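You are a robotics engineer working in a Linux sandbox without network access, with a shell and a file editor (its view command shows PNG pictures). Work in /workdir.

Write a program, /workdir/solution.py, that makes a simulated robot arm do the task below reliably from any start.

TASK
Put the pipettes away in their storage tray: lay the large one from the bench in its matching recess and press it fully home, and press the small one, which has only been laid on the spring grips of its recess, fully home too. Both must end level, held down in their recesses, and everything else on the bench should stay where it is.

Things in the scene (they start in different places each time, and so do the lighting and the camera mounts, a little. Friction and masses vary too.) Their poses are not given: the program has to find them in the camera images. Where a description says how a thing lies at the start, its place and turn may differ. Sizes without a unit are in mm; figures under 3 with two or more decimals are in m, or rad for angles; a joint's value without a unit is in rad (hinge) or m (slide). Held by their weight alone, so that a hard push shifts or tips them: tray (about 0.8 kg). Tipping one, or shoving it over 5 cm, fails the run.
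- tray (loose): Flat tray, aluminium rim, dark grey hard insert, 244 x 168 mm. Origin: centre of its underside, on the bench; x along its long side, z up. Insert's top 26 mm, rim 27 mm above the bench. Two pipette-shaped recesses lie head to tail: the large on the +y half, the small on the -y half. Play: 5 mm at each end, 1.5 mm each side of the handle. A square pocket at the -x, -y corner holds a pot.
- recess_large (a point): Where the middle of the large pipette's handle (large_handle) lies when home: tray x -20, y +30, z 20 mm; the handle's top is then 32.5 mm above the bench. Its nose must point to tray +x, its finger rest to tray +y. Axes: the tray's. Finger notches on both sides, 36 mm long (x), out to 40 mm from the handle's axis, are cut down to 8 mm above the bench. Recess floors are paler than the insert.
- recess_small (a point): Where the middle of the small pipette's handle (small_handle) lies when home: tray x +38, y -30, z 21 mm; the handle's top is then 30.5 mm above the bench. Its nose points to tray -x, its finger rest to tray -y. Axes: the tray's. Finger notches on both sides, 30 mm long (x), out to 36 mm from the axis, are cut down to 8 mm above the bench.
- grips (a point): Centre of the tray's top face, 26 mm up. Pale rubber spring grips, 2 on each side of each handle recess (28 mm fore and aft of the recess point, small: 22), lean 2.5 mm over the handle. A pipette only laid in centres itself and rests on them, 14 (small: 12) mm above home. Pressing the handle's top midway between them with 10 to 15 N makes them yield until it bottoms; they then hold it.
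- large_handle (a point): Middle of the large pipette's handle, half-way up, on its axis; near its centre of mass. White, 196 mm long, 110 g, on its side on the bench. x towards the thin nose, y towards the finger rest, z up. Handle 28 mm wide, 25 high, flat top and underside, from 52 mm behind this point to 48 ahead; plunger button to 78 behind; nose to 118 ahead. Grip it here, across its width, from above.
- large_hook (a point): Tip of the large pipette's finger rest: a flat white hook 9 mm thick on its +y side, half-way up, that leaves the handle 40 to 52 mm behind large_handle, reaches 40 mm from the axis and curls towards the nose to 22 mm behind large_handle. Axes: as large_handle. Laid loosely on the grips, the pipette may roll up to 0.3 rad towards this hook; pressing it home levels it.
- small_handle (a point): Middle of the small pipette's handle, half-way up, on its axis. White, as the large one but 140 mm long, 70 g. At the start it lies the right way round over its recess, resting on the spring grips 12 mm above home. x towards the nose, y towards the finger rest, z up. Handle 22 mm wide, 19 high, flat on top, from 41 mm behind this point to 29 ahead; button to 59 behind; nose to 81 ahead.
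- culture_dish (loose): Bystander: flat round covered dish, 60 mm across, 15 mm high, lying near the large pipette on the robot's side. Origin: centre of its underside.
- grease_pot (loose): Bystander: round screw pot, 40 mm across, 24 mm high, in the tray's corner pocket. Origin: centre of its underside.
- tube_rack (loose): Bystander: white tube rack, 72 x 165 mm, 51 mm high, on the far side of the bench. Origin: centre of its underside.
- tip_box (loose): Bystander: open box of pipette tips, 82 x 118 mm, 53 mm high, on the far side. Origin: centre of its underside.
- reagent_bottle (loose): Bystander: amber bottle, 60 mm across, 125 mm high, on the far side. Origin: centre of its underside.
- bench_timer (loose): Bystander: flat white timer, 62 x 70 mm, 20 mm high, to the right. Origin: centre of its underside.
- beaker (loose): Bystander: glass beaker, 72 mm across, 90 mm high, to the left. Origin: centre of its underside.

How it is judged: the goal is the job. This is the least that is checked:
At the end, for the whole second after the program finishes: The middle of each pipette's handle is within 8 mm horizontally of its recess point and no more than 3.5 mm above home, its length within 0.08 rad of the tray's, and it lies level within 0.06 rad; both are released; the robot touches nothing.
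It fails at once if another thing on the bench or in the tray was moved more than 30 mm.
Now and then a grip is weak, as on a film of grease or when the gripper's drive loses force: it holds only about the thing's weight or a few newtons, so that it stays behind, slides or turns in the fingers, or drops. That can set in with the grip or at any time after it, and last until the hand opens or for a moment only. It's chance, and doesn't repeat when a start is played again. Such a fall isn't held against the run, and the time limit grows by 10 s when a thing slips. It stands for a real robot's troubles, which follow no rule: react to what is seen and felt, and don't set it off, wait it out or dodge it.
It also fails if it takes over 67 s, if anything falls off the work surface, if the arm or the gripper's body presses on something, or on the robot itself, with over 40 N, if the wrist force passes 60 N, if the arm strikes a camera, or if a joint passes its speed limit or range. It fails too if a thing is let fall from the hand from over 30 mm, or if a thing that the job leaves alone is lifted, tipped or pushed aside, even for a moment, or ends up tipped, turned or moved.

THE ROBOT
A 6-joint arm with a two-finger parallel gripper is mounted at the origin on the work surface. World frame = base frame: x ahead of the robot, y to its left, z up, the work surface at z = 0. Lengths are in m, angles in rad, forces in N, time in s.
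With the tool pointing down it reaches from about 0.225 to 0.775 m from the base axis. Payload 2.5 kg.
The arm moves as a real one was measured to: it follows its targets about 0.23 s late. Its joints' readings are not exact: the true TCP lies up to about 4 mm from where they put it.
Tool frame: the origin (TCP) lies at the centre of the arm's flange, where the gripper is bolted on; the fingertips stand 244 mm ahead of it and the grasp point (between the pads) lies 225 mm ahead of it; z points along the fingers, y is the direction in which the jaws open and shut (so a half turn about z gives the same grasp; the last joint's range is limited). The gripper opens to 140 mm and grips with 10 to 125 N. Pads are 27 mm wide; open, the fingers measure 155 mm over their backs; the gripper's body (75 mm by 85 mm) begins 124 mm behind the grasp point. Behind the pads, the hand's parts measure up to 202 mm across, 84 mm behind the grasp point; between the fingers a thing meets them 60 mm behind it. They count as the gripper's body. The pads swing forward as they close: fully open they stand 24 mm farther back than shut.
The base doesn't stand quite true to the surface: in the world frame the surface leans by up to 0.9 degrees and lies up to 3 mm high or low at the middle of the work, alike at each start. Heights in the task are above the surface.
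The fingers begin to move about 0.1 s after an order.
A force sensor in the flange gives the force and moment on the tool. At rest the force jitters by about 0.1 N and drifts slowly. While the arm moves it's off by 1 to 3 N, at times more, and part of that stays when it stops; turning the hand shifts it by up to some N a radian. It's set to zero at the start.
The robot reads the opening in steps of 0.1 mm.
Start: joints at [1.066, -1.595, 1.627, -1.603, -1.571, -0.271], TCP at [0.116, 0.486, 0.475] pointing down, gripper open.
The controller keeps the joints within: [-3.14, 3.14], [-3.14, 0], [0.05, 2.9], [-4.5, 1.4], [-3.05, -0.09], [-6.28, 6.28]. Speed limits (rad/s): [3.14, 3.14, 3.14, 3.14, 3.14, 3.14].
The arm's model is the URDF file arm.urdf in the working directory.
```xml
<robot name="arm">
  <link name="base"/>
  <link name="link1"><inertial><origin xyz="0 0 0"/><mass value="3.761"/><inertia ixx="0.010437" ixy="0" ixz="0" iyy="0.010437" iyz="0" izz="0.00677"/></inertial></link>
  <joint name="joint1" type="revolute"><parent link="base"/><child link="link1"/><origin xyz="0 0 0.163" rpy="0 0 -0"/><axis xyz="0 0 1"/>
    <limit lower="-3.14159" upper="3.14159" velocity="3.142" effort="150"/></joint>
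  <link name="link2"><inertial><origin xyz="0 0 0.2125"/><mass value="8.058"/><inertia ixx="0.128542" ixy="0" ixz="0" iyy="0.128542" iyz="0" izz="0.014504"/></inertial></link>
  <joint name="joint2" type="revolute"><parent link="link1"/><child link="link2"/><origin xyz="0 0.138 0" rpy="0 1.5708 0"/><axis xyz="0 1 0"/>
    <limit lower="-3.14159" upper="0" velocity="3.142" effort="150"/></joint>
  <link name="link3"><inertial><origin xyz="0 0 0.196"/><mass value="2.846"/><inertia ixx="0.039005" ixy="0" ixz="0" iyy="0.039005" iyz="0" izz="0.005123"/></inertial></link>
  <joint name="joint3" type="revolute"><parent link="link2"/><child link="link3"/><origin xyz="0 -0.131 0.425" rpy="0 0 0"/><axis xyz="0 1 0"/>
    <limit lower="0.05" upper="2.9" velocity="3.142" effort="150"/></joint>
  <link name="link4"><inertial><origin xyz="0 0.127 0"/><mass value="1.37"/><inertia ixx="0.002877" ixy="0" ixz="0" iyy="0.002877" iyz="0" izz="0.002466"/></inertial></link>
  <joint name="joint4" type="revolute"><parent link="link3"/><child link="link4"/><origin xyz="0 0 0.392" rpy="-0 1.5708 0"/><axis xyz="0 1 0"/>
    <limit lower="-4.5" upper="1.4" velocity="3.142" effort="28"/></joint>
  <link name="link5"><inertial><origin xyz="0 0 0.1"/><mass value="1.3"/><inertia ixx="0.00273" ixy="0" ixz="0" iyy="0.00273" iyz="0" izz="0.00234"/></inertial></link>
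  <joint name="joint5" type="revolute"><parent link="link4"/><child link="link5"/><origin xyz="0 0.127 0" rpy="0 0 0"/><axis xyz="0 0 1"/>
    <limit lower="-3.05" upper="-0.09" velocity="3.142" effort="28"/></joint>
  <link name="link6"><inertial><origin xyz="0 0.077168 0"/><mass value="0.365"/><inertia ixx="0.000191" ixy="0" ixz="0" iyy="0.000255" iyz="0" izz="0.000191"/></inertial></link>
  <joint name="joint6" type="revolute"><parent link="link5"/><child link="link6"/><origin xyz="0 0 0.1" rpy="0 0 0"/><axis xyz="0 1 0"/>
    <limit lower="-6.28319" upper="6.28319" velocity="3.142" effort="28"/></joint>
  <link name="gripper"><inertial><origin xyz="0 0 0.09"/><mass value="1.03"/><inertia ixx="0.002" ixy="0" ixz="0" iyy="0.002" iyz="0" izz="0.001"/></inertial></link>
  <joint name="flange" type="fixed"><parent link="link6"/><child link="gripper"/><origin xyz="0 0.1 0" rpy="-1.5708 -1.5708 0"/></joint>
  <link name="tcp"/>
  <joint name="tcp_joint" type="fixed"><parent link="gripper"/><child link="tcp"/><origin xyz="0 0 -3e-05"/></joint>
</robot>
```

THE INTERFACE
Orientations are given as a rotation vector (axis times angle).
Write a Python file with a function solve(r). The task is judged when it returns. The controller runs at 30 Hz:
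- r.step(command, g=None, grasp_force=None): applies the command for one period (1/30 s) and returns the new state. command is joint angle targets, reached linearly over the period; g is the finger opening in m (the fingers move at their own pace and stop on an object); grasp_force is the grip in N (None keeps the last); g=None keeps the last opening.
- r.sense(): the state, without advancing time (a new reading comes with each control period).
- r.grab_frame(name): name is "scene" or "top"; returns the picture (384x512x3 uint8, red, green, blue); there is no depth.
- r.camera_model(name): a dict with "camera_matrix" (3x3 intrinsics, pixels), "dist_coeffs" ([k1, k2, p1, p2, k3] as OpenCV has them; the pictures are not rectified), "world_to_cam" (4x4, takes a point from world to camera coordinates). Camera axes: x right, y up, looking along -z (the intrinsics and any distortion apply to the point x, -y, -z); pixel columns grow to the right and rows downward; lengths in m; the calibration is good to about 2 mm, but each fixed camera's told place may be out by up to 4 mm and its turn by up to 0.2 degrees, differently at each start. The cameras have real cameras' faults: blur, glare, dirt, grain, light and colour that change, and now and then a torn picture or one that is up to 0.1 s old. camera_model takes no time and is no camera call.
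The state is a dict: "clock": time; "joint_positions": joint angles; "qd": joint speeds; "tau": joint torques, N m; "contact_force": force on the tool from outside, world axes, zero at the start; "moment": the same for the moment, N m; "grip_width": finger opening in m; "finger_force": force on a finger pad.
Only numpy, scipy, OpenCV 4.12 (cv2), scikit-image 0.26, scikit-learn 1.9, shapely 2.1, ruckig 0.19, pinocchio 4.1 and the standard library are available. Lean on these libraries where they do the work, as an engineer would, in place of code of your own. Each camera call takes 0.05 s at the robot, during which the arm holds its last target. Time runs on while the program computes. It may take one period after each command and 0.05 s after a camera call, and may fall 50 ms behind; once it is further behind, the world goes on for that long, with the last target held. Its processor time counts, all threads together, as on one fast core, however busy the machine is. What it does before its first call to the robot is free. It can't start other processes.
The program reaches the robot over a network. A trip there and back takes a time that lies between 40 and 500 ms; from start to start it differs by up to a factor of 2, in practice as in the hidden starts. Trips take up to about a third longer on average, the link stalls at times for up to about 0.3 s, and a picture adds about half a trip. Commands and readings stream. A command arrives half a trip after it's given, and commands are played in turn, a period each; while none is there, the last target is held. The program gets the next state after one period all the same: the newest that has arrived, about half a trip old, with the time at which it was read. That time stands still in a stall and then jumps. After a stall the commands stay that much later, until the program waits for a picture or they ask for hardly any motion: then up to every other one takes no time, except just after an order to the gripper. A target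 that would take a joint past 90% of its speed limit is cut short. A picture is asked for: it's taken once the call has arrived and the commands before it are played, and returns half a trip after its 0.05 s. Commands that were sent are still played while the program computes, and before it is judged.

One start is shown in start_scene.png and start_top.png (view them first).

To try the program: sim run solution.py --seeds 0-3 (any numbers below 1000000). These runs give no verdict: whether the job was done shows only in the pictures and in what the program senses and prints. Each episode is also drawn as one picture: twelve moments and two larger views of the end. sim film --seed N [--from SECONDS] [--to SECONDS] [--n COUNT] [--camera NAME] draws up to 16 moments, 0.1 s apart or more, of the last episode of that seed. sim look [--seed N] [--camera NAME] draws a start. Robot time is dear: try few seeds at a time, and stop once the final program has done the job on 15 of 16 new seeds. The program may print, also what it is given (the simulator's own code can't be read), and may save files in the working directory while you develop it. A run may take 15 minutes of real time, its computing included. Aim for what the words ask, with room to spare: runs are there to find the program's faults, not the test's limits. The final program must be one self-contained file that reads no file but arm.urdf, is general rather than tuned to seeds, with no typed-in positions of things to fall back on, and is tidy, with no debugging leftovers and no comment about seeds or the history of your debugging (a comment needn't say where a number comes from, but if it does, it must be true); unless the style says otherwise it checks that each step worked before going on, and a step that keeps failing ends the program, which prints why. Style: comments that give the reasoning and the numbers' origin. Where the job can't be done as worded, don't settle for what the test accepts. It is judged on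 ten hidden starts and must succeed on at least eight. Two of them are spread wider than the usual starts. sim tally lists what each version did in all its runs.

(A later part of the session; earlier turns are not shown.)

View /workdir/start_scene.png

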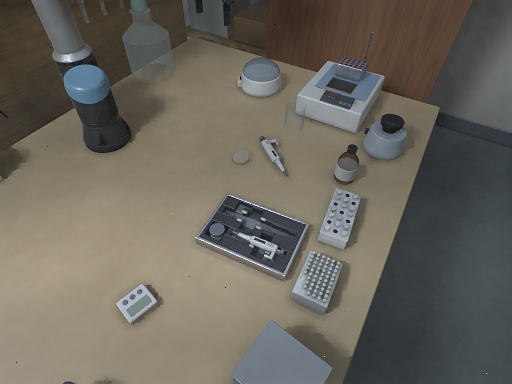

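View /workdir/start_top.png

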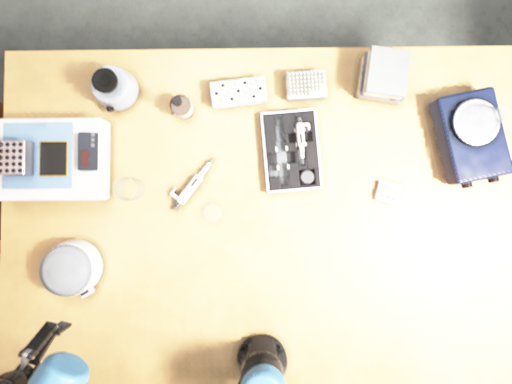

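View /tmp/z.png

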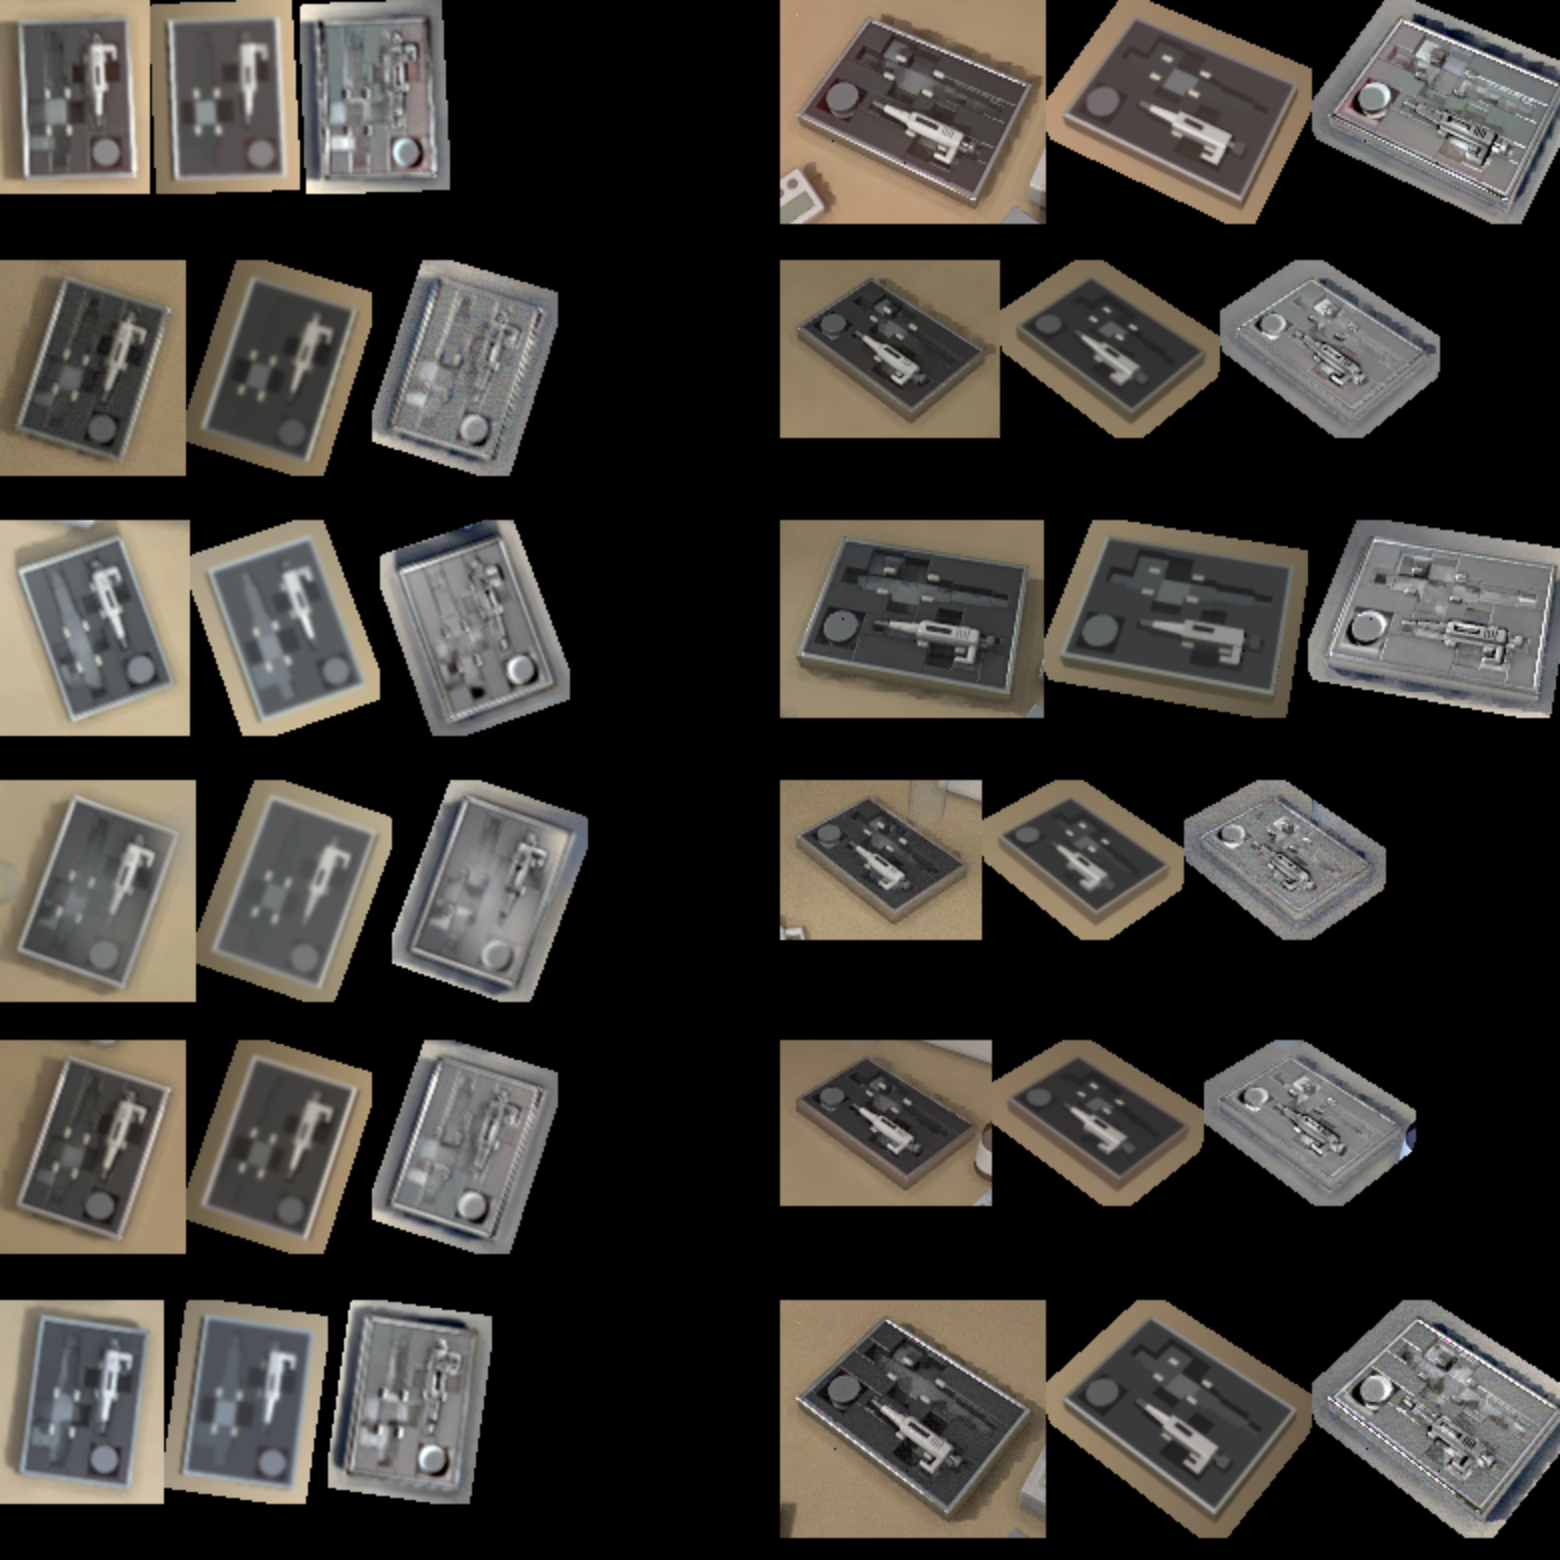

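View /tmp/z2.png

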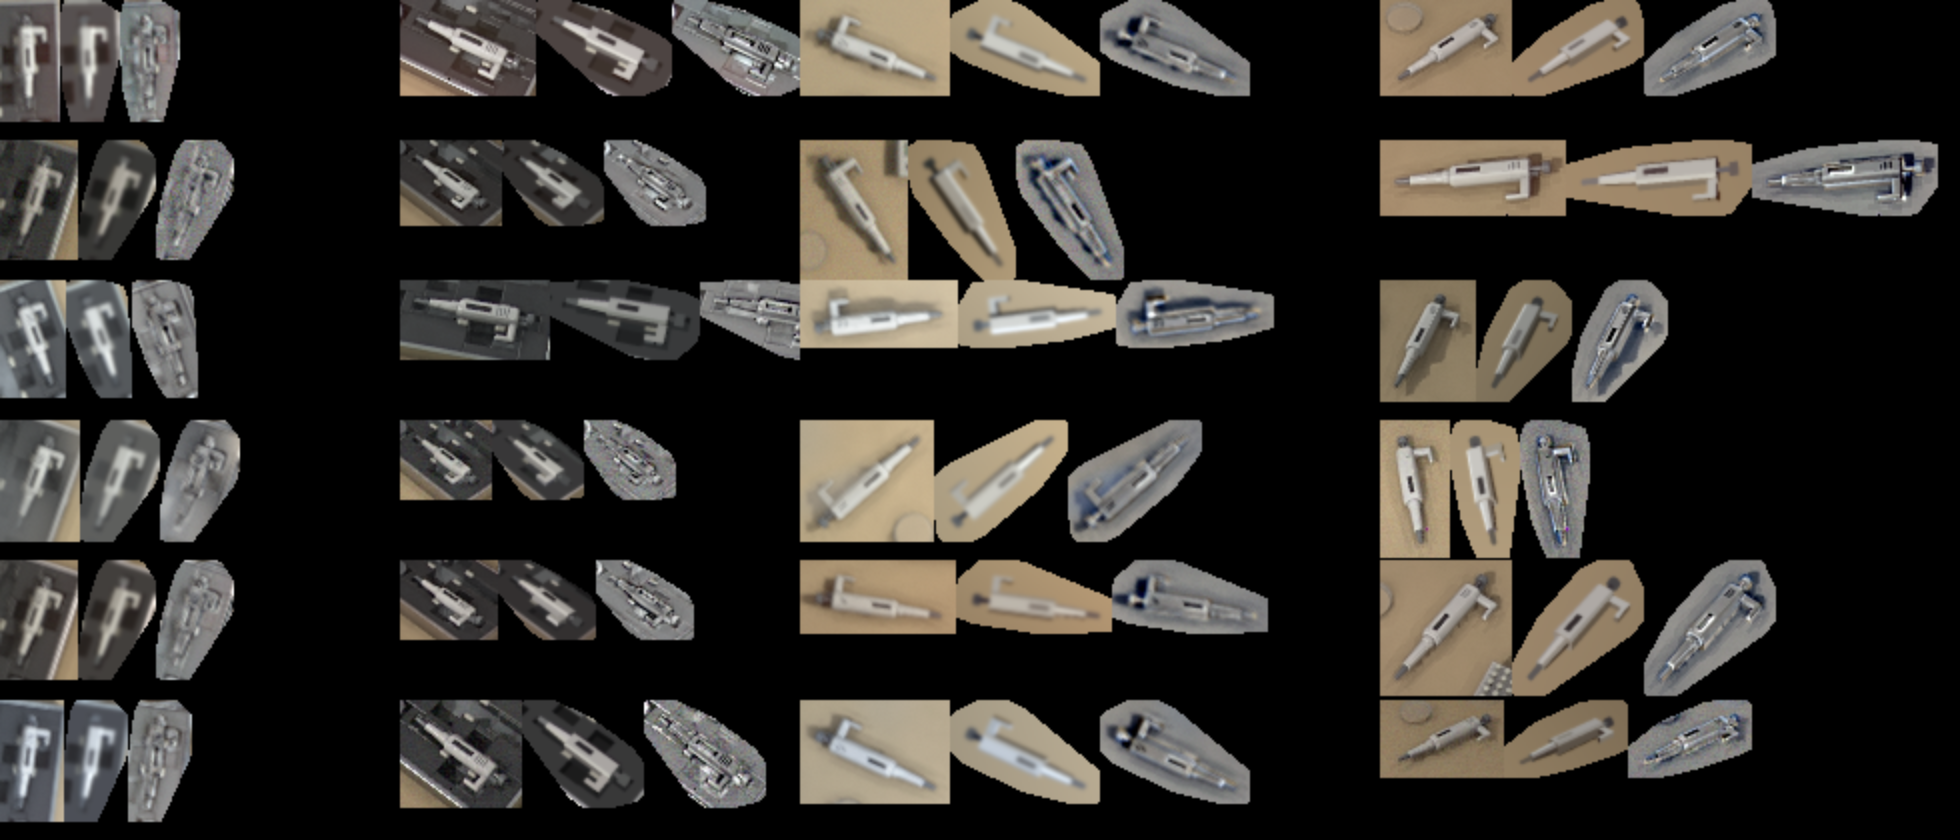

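```bash
cd /workdir/dev; cat > exp_body.py <<'E'
import pickle,time
from ruckig import InputParameter, Ruckig, Trajectory
DT=1/30
class Arm:
    def __init__(self,r):
        self.r=r; self.model=pin.buildModelFromUrdf("arm.urdf"); self.data=self.model.createData(); self.tcp=self.model.getFrameId("tcp")
        self.state=r.sense(); self.q=np.array(self.state['joint_positions']); self.goal=self.where(); self.log=[]; self.tag=''
    def flange(self,q):
        pin.framesForwardKinematics(self.model,self.data,q); return self.data.oMf[self.tcp].homogeneous.copy()
    def where(self):
        T=self.flange(np.array(self.state['joint_positions'])); return np.r_[apply(T,[0,0,.244]),np.arctan2(T[1,0],T[0,0])]
    def ik(self,g):
        T=frame([g[0],g[1],g[2]+.244,g[3],0,np.pi]); q=self.q.copy()
        for _ in range(20):
            e=pin.log6(pin.SE3(np.linalg.inv(self.flange(q))@T)).vector
            if np.abs(e).max()<1e-6: return q
            q+=np.linalg.solve(pin.computeFrameJacobian(self.model,self.data,q,self.tcp),e)
        raise Exception('ik')
    def step(self,goal=None,g=None,f=None):
        if goal is not None: self.q=self.ik(goal); self.goal=np.array(goal)
        self.state=s=self.r.step(self.q,g,f)
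        self.log.append((self.tag,self.goal.copy(),self.where(),s))
    def wait(self,t,g=None,f=None):
        for _ in range(round(t/DT)): self.step(None,g,f)
    def move(self,goal,v=.5,g=None):
        a=self.goal.copy(); d=np.array(goal)-a; L=max(np.linalg.norm(d[:3]),abs(d[3])*.3,1e-5)
        i=InputParameter(1); i.current_position=[0]; i.target_position=[L]; i.max_velocity=[v]; i.max_acceleration=[1.2]; i.max_jerk=[8]
        t=Trajectory(1); Ruckig(1).calculate(i,t)
        for k in range(1,int(t.duration/DT)+2): self.step(a+d*t.at_time(min(k*DT,t.duration))[0][0]/L,g)
    def down(self,v,F,zmin):
        self.wait(.5); f0=self.state['contact_force'][2]
        while self.goal[2]>zmin and self.state['contact_force'][2]-f0<F: self.step(self.goal-[0,0,v*DT,0])
        z=self.where()[2]; self.wait(.5); print(self.tag,'stop z',round(z,4),self.where().round(4),self.goal.round(4),(self.state['contact_force'][2]-f0).round(1),self.state['clock']); return z
def solve(r):
    np.set_printoptions(precision=4,suppress=True,linewidth=150)
    A=Arm(r); D={'cam':{n:r.camera_model(n) for n in CAMERAS},'looks':[]}
    V=[View(D['cam'][n]) for n in CAMERAS]; V[0].blur=1; V[1].blur=.4
    def look(tag):
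        fr={n:[r.grab_frame(n) for _ in range(3)] for n in CAMERAS}
        for v,n in zip(V,CAMERAS): v.show(fr[n])
        A.wait(.1); D['looks'].append((tag,fr,A.state,A.goal.copy()))
    try:
        look('start'); print(A.goal)
        S=frame([.038,-.03,.033,np.pi,0,0])
        b=search(V[:1],[(TRAY,np.eye(4)),(SMALL,S)],.026,dict(bench=.6,other=0,rim=.7,handle=1.2,nose=1.2,hook=1.2,grip=.8,pot=.5,floor=.2),.012,60)
        P=[]
        for v in V:
            p=np.array([*b[1:3],0,b[3],0,0])
            for bl in ((2,1),(0,0)): p,s,pt=fit([v],[(SMALL,frame(p)@S)],TRAY,p,[.02,.02,0,.2,0,0],bl)
            P.append(p)
        m=(P[0]+P[1])/2
        for v,p in zip(V,P): v.T=v.T@frame(p)@np.linalg.inv(frame(m))
        b=search(V,[(LARGE,np.eye(4))],.018,dict(bench=0,other=-.1,handle=1,nose=1,hook=1,display=-.3),.014,72)
        L,s,pt=fit(V,[],LARGE,[*b[1:3],.0125,b[3],0,0],[.02,.02,.01,.2,.1,.3])
        A.wait(.1); print(m,L,A.state['clock'])
        off=np.pi*round((A.goal[3]-m[3])/np.pi); ty=m[3]+off
        sm=apply(frame(m),[.038,-.03,0]); lg=apply(frame(m),[-.02,.03,0])
        A.tag='go'; A.move([*sm[:2],.18,ty],g=0); A.move([*sm[:2],.055,ty])
        A.tag='small'; z=A.down(.008,22,.015); A.move([*sm[:2],.12,ty])
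        ly=ty+wrap(L[3]-m[3])
        A.tag='go'; A.move([*L[:2],.12,ly],g=.056); look('over'); A.move([*L[:2],.012,ly])
        A.tag='bench'; z=A.down(.008,3,-.02); A.move([*L[:2],z+.007,ly]); A.wait(.3)
        A.tag='grip'; A.wait(1.2,0,40); print(A.state)
        A.tag='carry'; A.move([*L[:2],.075,ly],.2); A.wait(.6); A.move([*lg[:2],.075,ty],.3); A.move([*lg[:2],.042,ty],.2); A.wait(.5); look('hover')
        A.tag='lay'; z=A.down(.008,3,.015); look('laid')
        A.tag='open'; A.wait(.8,.045); A.move([*lg[:2],.07,ty]); A.wait(.8,0); look('free')
        A.move([*lg[:2],.055,ty]); A.tag='large'; z=A.down(.008,22,.02); A.tag='go'; A.move([*lg[:2],.15,ty]); A.move([lg[0]-.15,lg[1]+.1,.18,ty]); A.wait(.4); look('end')
    finally:
        D['log']=A.log; pickle.dump(D,open(f'data/exp_{time.time_ns()}.pkl','wb'))
E
cat p1_vision.py exp_body.py > exp.py; cd ..; time sim run dev/exp.py --seeds 0
```

```text
seed 0: stopped at 15.03 s: the force at the wrist passed 60 N (15.03 s, 0.58 s of it while the program computed)
  peaks (forces smoothed over 0.04 s; joint_speed as a share of its limit): {'wrist_N': 60.23, 'joint_speed': 0.78}
  printed:
    [0.1158 0.4864 0.2311 1.337 ]
    [ 0.482   0.229   0.     -0.3411  0.      0.    ] [ 0.4607 -0.0382  0.0097 -0.8644  0.0033  0.0502] 1.675
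    small stop z 0.0306 [0.5098 0.1883 0.0302 2.8008] [0.5077 0.188  0.027  2.8005] 47.4 8.575
seed 0 drawn, picture: /workdir/pics/film_7_0.png
1 run

real	0m27.265s
user	0m0.035s
sys	0m0.004s
```

View /workdir/pics/film_7_0.png

```bash
cd /workdir; ls data; cat > dev/showlog.py <<'E'
import pickle,glob,sys,numpy as np
np.set_printoptions(precision=1,suppress=True,linewidth=170)
D=pickle.load(open(sorted(glob.glob('/workdir/data/exp_*'))[-1],'rb'))
for i,(tag,g,w,s) in enumerate(D['log']):
    if tag in sys.argv[2:] and i%int(sys.argv[1])==0: print(tag,'%.2f'%s['clock'],g[:3]*1e3,w[:3]*1e3,s['contact_force'],s['moment']*100,'%.1f %.1f'%(s['grip_width']*1e3,s['finger_force']))
E
python dev/showlog.py 3 small bench
```

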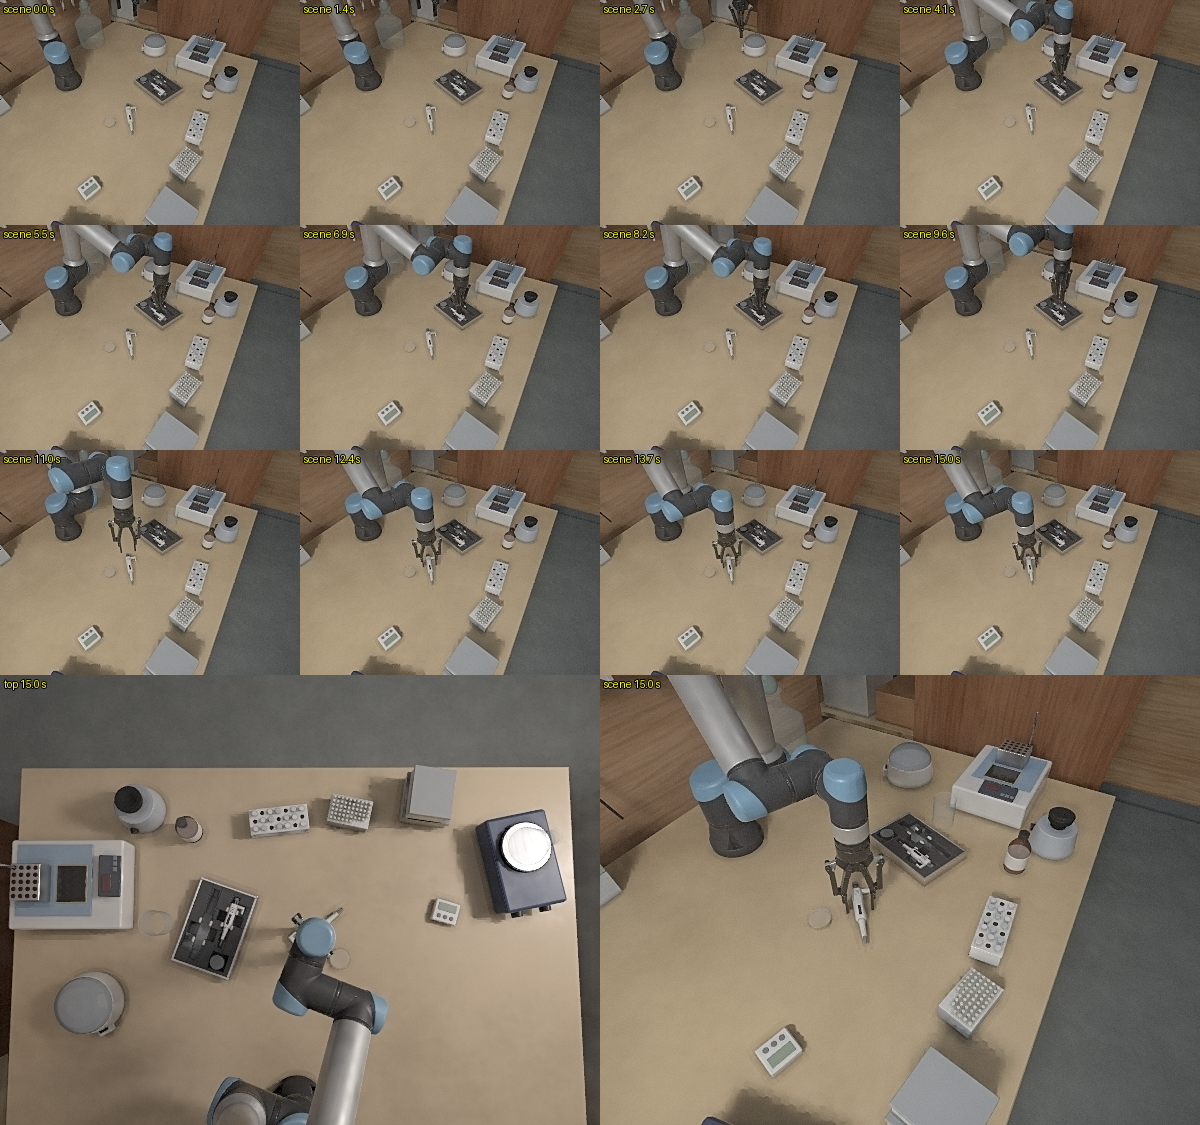

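```text
exp_1799216911048412920.pkl
start_1799216527844170190.pkl
start_1799216528358551333.pkl
start_1799216528390059735.pkl
start_1799216528499026967.pkl
start_1799216534117579704.pkl
start_1799216534497224366.pkl
small 4.11 [507.7 188.   55. ] [508.4 188.1  77.8] [-6.  -4.2 -0.2] [-14.4  22.1  -2.7] 0.0 0.0
small 4.20 [507.7 188.   55. ] [508.  188.   66.5] [-6.1 -4.5  0.2] [-13.2  22.   -3.5] 0.0 0.0
small 4.31 [507.7 188.   55. ] [507.8 188.   59.8] [-6.5 -3.9 -0.7] [-14.6  21.7  -2.3] 0.0 0.0
small 4.41 [507.7 188.   55. ] [507.8 188.   57.1] [-7.  -3.4  0.1] [-14.   23.1  -3.3] 0.0 0.0
small 4.51 [507.7 188.   55. ] [507.7 188.   55.9] [-6.5 -4.1  0.2] [-15.3  22.7  -3.2] 0.0 0.0
small 4.61 [507.7 188.   54.7] [507.7 188.   55.4] [-6.8 -3.8  0.5] [-13.5  22.9  -3. ] 0.0 0.0
small 4.70 [507.7 188.   53.9] [507.7 188.   55.2] [-6.9 -3.8  0.5] [-14.5  23.4  -4. ] 0.0 0.0
small 4.81 [507.7 188.   53.1] [507.8 188.   54.9] [-7.  -4.2  0.4] [-14.4  22.9  -3.3] 0.0 0.0
small 4.91 [507.7 188.   52.3] [507.8 188.   54.5] [-6.4 -4.   0.2] [-14.7  22.4  -2.6] 0.0 0.0
small 5.01 [507.7 188.   51.5] [507.7 188.   53.8] [-6.6 -4.1  0.2] [-14.3  21.9  -4.3] 0.0 0.0
small 5.11 [507.7 188.   50.7] [507.7 188.   53.1] [-7.1 -4.1  0.4] [-15.3  23.2  -3.5] 0.0 0.0
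small 5.21 [507.7 188.   49.9] [507.7 188.   52.3] [-6.8 -4.3  0.3] [-14.7  23.   -3.2] 0.0 0.0
small 5.31 [507.7 188.   49.1] [507.7 188.   51.5] [-6.5 -4.2 -0.1] [-13.5  22.5  -2.2] 0.0 0.0
small 5.41 [507.7 188.   48.3] [507.7 188.   50.7] [-6.8 -3.6  0.2] [-14.2  22.2  -2.3] 0.0 0.0
small 5.51 [507.7 188.   47.5] [507.7 188.   49.9] [-6.8 -4.2  0.5] [-14.1  22.2  -3.2] 0.0 0.0
small 5.61 [507.7 188.   46.7] [507.7 188.   49.1] [-6.6 -3.7  0.6] [-14.1  23.1  -2.1] 0.0 0.0
small 5.70 [507.7 188.   45.9] [507.7 188.   48.4] [-6.9 -4.   0.4] [-15.5  23.   -2. ] 0.0 0.0
small 5.81 [507.7 188.   45.1] [507.7 188.   47.5] [-6.5 -3.5  0.3] [-14.5  23.8  -1.6] 0.0 0.0
small 5.91 [507.7 188.   44.3] [507.7 188.   46.7] [-6.5 -3.9  0.4] [-11.8  22.5  -2.6] 0.0 0.0
small 6.01 [507.7 188.   43.5] [507.7 188.   45.9] [-6.7 -3.6  0.5] [-13.7  23.9  -3.2] 0.0 0.0
small 6.10 [507.7 188.   42.7] [507.7 188.   45.2] [-6.5 -3.3  0.4] [-14.2  21.7  -4.9] 0.0 0.0
small 6.19 [507.7 188.   41.9] [507.7 188.   44.5] [-6.7 -4.   0.1] [-14.1  22.2  -2.2] 0.0 0.0
small 6.30 [507.7 188.   41.1] [507.7 188.   43.6] [-6.9 -4.1  0.3] [-15.1  23.4  -3.4] 0.0 0.0
small 6.40 [507.7 188.   40.3] [507.7 188.   42.8] [-6.7 -4.   0.2] [-13.5  23.1  -3.8] 0.0 0.0
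small 6.49 [507.7 188.   39.5] [507.8 188.   42.1] [-6.7 -3.7  0.8] [-11.3  20.1  -2.6] 0.0 0.3
small 6.60 [507.7 188.   38.7] [507.8 188.1  41.3] [-6.6 -3.6  1.6] [ 3.6 15.9 -1.8] 0.0 0.6
small 6.71 [507.7 188.   37.9] [507.9 188.1  40.5] [-6.3 -2.9  2.3] [12.  12.5 -2.3] 0.0 1.0
small 6.81 [507.7 188.   37.1] [507.9 188.1  39.7] [-6.5 -3.6  2.2] [ 6.7 15.9 -3. ] 0.0 1.0
small 6.90 [507.7 188.   36.3] [507.9 188.1  39. ] [-6.9 -3.3  3.4] [ 8.1 15.7 -2.7] 0.0 1.2
small 7.00 [507.7 188.   35.5] [507.9 188.1  38.2] [-6.6 -2.8  2.5] [12.9 12.5 -4.3] 0.0 1.0
small 7.11 [507.7 188.   34.7] [507.9 188.1  37.3] [-6.8 -2.9  2.6] [ 6.9 14.8 -3.5] 0.0 1.1
small 7.21 [507.7 188.   33.9] [507.9 188.1  36.5] [-6.6 -3.3  1.3] [-3.  16.4 -3. ] 0.0 0.4
small 7.30 [507.7 188.   33.1] [507.9 188.1  35.7] [-6.1 -3.6  1.2] [-1.1  5.7 -4.4] 0.0 0.5
small 7.41 [507.7 188.   32.3] [507.8 188.   34.8] [-6.9 -3.9  0.5] [-14.7  22.8  -3.6] 0.0 0.0
small 7.51 [507.7 188.   31.5] [507.7 188.   33.9] [-6.6 -3.6  0.2] [-13.4  21.3  -3.8] 0.0 0.0
small 7.61 [507.7 188.   30.7] [507.7 188.   33.1] [-6.4 -3.7  0.2] [-13.3  22.   -3.8] 0.0 0.0
small 7.71 [507.7 188.   29.9] [507.7 188.   32.3] [-6.6 -3.6  0.3] [-12.2  20.9  -1.8] 0.0 0.0
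small 7.81 [507.7 188.   29.1] [507.7 188.   31.5] [-6.3 -3.7  0.1] [-13.9  20.5  -2.9] 0.0 0.0
small 7.91 [507.7 188.   28.3] [507.8 188.   30.9] [-9.6 -3.7  8.9] [-18.5 119.5  -2.9] 0.0 4.2
small 8.00 [507.7 188.   27.5] [508.1 188.1  30.7] [-11.8  -4.2  17.2] [-29.4 181.6  -3.9] 0.0 8.4
small 8.11 [507.7 188.   27. ] [508.6 188.2  30.5] [-13.6  -4.5  27.1] [-44.  247.7  -2.8] 0.0 13.4
small 8.20 [507.7 188.   27. ] [509.  188.2  30.4] [-15.7  -4.9  35.7] [-56.2 307.3  -3. ] 0.0 17.7
small 8.31 [507.7 188.   27. ] [509.5 188.2  30.3] [-17.5  -5.4  42.9] [-68.4 359.1  -3.2] 0.0 21.3
small 8.41 [507.7 188.   27. ] [509.7 188.3  30.2] [-18.2  -5.6  45.8] [-72.3 379.9  -4. ] 0.0 22.7
small 8.51 [507.7 188.   27. ] [509.8 188.3  30.2] [-18.3  -5.3  46.8] [-75.4 389.7  -4.1] 0.0 23.4
small 8.61 [507.7 188.   27. ] [509.8 188.3  30.2] [-19.   -5.7  48. ] [-76.8 408.7  -3.8] 0.0 23.9
small 8.71 [507.7 188.   30.2] [509.8 188.3  30.2] [-19.   -5.8  48.3] [-78.  415.7  -2.7] 0.0 24.0
small 8.81 [507.7 188.   43.2] [509.7 188.3  30.3] [-16.9  -5.6  43.3] [-73.5 343.5  -3.2] 0.0 21.6
small 8.91 [507.7 188.   65.9] [509.3 188.   30.9] [-4.7 -6.3  3.9] [-75.9 -43.5  -4.5] 0.0 1.9
small 9.00 [507.7 188.   91. ] [507.6 188.   35.2] [-7.  -4.7 -0.9] [-13.7  25.2  -2.5] 0.0 0.0
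small 9.11 [507.7 188.  110.5] [507.8 188.   50.1] [-7.7 -4.3 -1.2] [-14.1  22.   -4.1] 0.0 0.0
small 9.21 [507.7 188.  118.9] [508.3 188.1  69.6] [-7.8 -5.3 -1.9] [-12.8  22.4  -3.3] 0.0 0.0
small 9.30 [507.7 188.  120. ] [508.7 188.1  88. ] [-7.  -4.4 -0.5] [-12.9  21.5  -3.4] 0.0 0.0
bench 12.18 [460.7 -38.2  12. ] [461.3 -38.4  33.5] [-4.7 -1.6 -1.3] [-5.4 17.  -0.2] 55.9 0.0
bench 12.28 [460.7 -38.2  12. ] [460.9 -38.3  21.5] [-5.1 -1.1 -0.7] [-5.3 17.7 -0.2] 55.9 0.0
bench 12.38 [460.7 -38.2  12. ] [460.8 -38.2  16.6] [-5.4 -1.1 -0.4] [-5.6 18.4 -1.1] 55.9 0.0
bench 12.47 [460.7 -38.2  12. ] [460.7 -38.2  14. ] [-5.3 -1.1  0.6] [-5.5 17.2 -0.1] 55.9 0.0
bench 12.57 [460.7 -38.2  12. ] [460.7 -38.2  12.9] [-4.9 -1.   0.5] [-5.1 16.8 -0.6] 55.9 0.0
bench 12.67 [460.7 -38.2  11.7] [460.7 -38.2  12.4] [-5.3 -1.5  0.3] [-5.1 17.9 -0.4] 55.9 0.0
bench 12.78 [460.7 -38.2  10.9] [460.7 -38.2  12.1] [-5.  -1.2  0.5] [-4.1 16.5 -0.4] 55.9 0.0
bench 12.88 [460.7 -38.2  10.1] [460.7 -38.2  11.9] [-5.1 -1.1  0.5] [-5.1 16.8  0.1] 55.9 0.0
bench 12.97 [460.7 -38.2   9.3] [460.7 -38.2  11.5] [-4.8 -1.6  0.9] [-6.7 16.7 -0.3] 55.9 0.0
bench 13.08 [460.7 -38.2   8.5] [460.7 -38.2  10.8] [-4.6 -1.3  0.8] [-6.2 17.6 -1.2] 55.9 0.0
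bench 13.18 [460.7 -38.2   7.7] [460.7 -38.2  10.1] [-5.1 -1.3  0.5] [-5.7 16.7 -0.6] 55.9 0.0
bench 13.28 [460.7 -38.2   6.9] [460.7 -38.2   9.4] [-5.2 -1.5 -0.1] [-7.2 17.8  0.4] 55.9 0.0
bench 13.38 [460.7 -38.2   6.1] [460.7 -38.2   8.6] [-5.1 -1.3  0.3] [-5.8 17.6 -0.4] 55.9 0.0
bench 13.48 [460.7 -38.2   5.3] [460.7 -38.2   7.7] [-5.7 -1.   0.4] [-4.8 19.5 -0.7] 55.9 0.0
bench 13.58 [460.7 -38.2   4.5] [460.7 -38.2   6.9] [-5.2 -1.3  0.5] [-6.  18.5 -2.1] 55.9 0.0
bench 13.68 [460.7 -38.2   3.7] [460.7 -38.2   6.1] [-4.9 -1.3  0.4] [-6.3 18.2  0.6] 55.9 0.0
bench 13.78 [460.7 -38.2   2.9] [460.7 -38.2   5.4] [-5.1 -1.5  0.6] [-4.6 16.5  0.2] 55.9 0.0
bench 13.88 [460.7 -38.2   2.1] [460.7 -38.2   4.5] [-5.2 -1.4  0.2] [-6.3 17.9 -1.5] 55.9 0.0
bench 13.97 [460.7 -38.2   1.3] [460.7 -38.2   3.8] [-5.9 -1.2  1.2] [-4.8 18.1 -2.5] 55.9 0.0
bench 14.07 [460.7 -38.2   0.5] [460.7 -38.2   3.1] [-5.2 -0.9  0.6] [-5.8 17.5 -2.3] 55.9 0.0
bench 14.18 [460.7 -38.2  -0.3] [460.7 -38.2   2.1] [-5.2 -1.2  0.7] [-5.9 18.9 -1.6] 55.9 0.0
bench 14.28 [460.7 -38.2  -1.1] [460.7 -38.2   1.3] [-5.3 -1.3  0.4] [-4.8 18.4 -1.3] 55.9 0.0
bench 14.38 [460.7 -38.2  -1.9] [460.7 -38.2   0.6] [-5.1 -1.6  0.7] [-6.2 18.1 -0.4] 55.9 0.0
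bench 14.48 [460.7 -38.2  -2.7] [460.7 -38.2  -0.3] [-5.2 -1.4  0.5] [-5.  16.2 -0.5] 55.9 0.0
bench 14.57 [460.7 -38.2  -3.5] [460.7 -38.2  -0.9] [-5.2 -1.7  0.7] [-5.6 18.2 -0.2] 55.9 0.0
bench 14.68 [460.7 -38.2  -4.3] [460.8 -38.2  -1.7] [-9.6  0.5 11.7] [ 69.  135.9  10.2] 55.9 5.8
bench 14.78 [460.7 -38.2  -4.3] [461.  -38.1  -2. ] [-18.1   2.9  29.9] [182.9 373.6  31.7] 55.9 14.9
bench 14.87 [460.7 -38.2  -4.3] [461.2 -38.1  -2.1] [-24.6   4.7  43.2] [266.5 559.1  48.3] 55.9 21.7
bench 14.98 [460.7 -38.2  -4.3] [461.3 -38.1  -2.2] [-29.9   6.1  54. ] [325.2 726.5  49.7] 55.9 27.0
```

```bash
cd /workdir/dev; python - <<'E'
s=open('exp_body.py').read()
s=s.replace("z=self.where()[2]; self.wait(.5);","z=self.where()[2]; self.step(np.r_[self.goal[:2],z+(.003 if F!=2.9 else 0),self.goal[3]]); self.wait(.4);")
open('exp_body.py','w').write(s.replace("A.move([*sm[:2],.055,ty])","A.move([*sm[:2],.047,ty])").replace("A.down(.008,22","A.down(.004,18").replace("A.move([*L[:2],.012,ly])","A.move([*L[:2],.006,ly])").replace("z=A.down(.008,3,-.02)","z=A.down(.003,2.5,-.02)").replace("A.down(.008,3,.015)","A.down(.005,2.9,.015)"))
s=s[:s.index('def solve')]+'''
def solve(r):
    A=Arm(r); A.move([.3,.25,.15,2.5],g=0)
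    for x,y,g in [(.3,.2,0),(.3,-.3,0),(.65,-.25,0),(.66,.08,0),(.57,-.17,0),(.57,-.17,.028),(.57,-.17,.056)]:
        if g==0: A.move([x,y,.08,2.5],g=g)
        A.move([x,y,.009 if g==0 else z+.003,2.5],g=g); z=A.down(.003,2.5,-.015)
        if (x,y)!=(.57,-.17): A.move([x,y,.08,2.5])
'''
open('plane.py','w').write(open('p1_vision.py').read()+s)
E
cat p1_vision.py exp_body.py > exp.py; cd ..; sim run dev/plane.py --seeds 0; sim run dev/exp.py --seeds 1-2
```

```text
seed 0: ran (39.87 s)
  peaks (forces smoothed over 0.04 s; joint_speed as a share of its limit): {'wrist_N': 17.39, 'joint_speed': 0.82}
  printed:
     stop z -0.0016 [3.0e-01 2.0e-01 9.0e-04 2.5e+00] [3.0e-01 2.0e-01 1.4e-03 2.5e+00] -0.2 7.4083
     stop z -0.0 [ 3.0e-01 -3.0e-01  2.3e-03  2.5e+00] [ 0.3   -0.3    0.003  2.5  ] -0.8 14.5917
     stop z 0.0034 [ 0.65   -0.25    0.0053  2.5   ] [ 0.65   -0.25    0.0064  2.5   ] -0.3 20.4667
     stop z 0.0024 [6.6000e-01 8.0000e-02 2.5000e-03 2.5001e+00] [0.66   0.08   0.0054 2.5   ] -0.4 26.7667
     stop z 0.0023 [ 0.57   -0.17    0.0032  2.5   ] [ 0.57   -0.17    0.0053  2.5   ] 0.1 32.9
     stop z 0.002 [ 0.57   -0.17    0.0031  2.5   ] [ 0.57  -0.17   0.005  2.5  ] -0.4 35.475
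     stop z -0.0001 [ 5.7e-01 -1.7e-01  2.3e-03  2.5e+00] [ 0.57   -0.17    0.0029  2.5   ] 0.1 38.5083
seed 0 drawn, picture: /workdir/pics/film_8_0.png
1 run
seed 1: ran (47.03 s, 1.02 s of it while the program computed)
  peaks (forces smoothed over 0.04 s; joint_speed as a share of its limit): {'wrist_N': 33.18, 'joint_speed': 0.68}
  printed:
    [0.1158 0.4864 0.2311 1.337 ]
    [ 0.6024 -0.2287  0.      0.3121  0.      0.    ] [ 0.5971  0.0981  0.0091 -1.4739 -0.0418  0.086 ] 2.225
    small stop z 0.0335 [ 0.6478 -0.2456  0.0354  0.3122] [ 0.6477 -0.2456  0.0365  0.3121] -0.5 10.5333
    bench stop z -0.0005 [ 0.5971  0.0981  0.0014 -1.4739] [ 0.5971  0.0981  0.0025 -1.4739] 0.1 18.3667
    {'clock': 20.15, 'joint_positions': array([-0.0604, -1.1915,  1.7488, -2.1282, -1.5708,  1.4135]), 'qd': array([-0.0007,  0.003 ,  0.0025, -0.0034,  0.002 , -0.0004]), 'tau': array([  0.282 , -37.3167, -20.078 ,  -2.5142,  -0.0024,   0.0042]), 'contact_force': array([-5.2558,  5.1615,  0.0996]), 'moment': array([ 0.0203, -0.0257, -0.1109]), 'finger_force': 19.846346940163357, 'grip_width': 0.026586}
    lay stop z 0.0257 [ 0.5742 -0.2066  0.025   0.312 ] [ 0.5741 -0.2063  0.0257  0.3121] 0.7 30.5083
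    large stop z 0.0346 [ 0.575  -0.2067  0.0348  0.3122] [ 0.5741 -0.2063  0.0376  0.3121] 6.6 42.3167
seed 2: ran (46.25 s, 0.72 s of it while the program computed)
  peaks (forces smoothed over 0.04 s; joint_speed as a share of its limit): {'wrist_N': 30.14, 'joint_speed': 0.71}
  printed:
    [0.1158 0.4864 0.2311 1.337 ]
    [ 0.5683  0.1284  0.     -0.2848  0.      0.    ] [ 0.4855 -0.2607  0.0068 -2.5324  0.03   -0.2761] 1.7417
    small stop z 0.0319 [0.5964 0.0889 0.034  2.8568] [0.5963 0.0889 0.0349 2.8568] -0.3 9.7417
    bench stop z -0.0005 [ 0.4855 -0.2607  0.0011  0.6091] [ 0.4855 -0.2607  0.0025  0.6091] -0.5 17.5667
    {'clock': 19.325, 'joint_positions': array([-0.7384, -1.3047,  1.9082, -2.1749, -1.5708, -1.3476]), 'qd': array([ 0.0013,  0.0014,  0.0017, -0.0015,  0.0002,  0.0004]), 'tau': array([  0.053 , -30.8556, -18.6459,  -2.2733,  -0.0183,  -0.0056]), 'contact_force': array([-0.8221, -0.7288,  2.2718]), 'moment': array([-0.047 , -0.0856, -0.0157]), 'finger_force': 40.65071485005319, 'grip_width': 0.025326}
    lay stop z 0.0244 [0.5576 0.1631 0.0238 2.857 ] [0.5575 0.1628 0.0244 2.8568] 0.1 30.075
    large stop z 0.0333 [0.5579 0.1628 0.0337 2.8568] [0.5575 0.1628 0.0363 2.8568] -0.1 41.7167
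seed 1 drawn, picture: /workdir/pics/film_10_1.png
seed 2 drawn, picture: /workdir/pics/film_10_2.png
2 run
```

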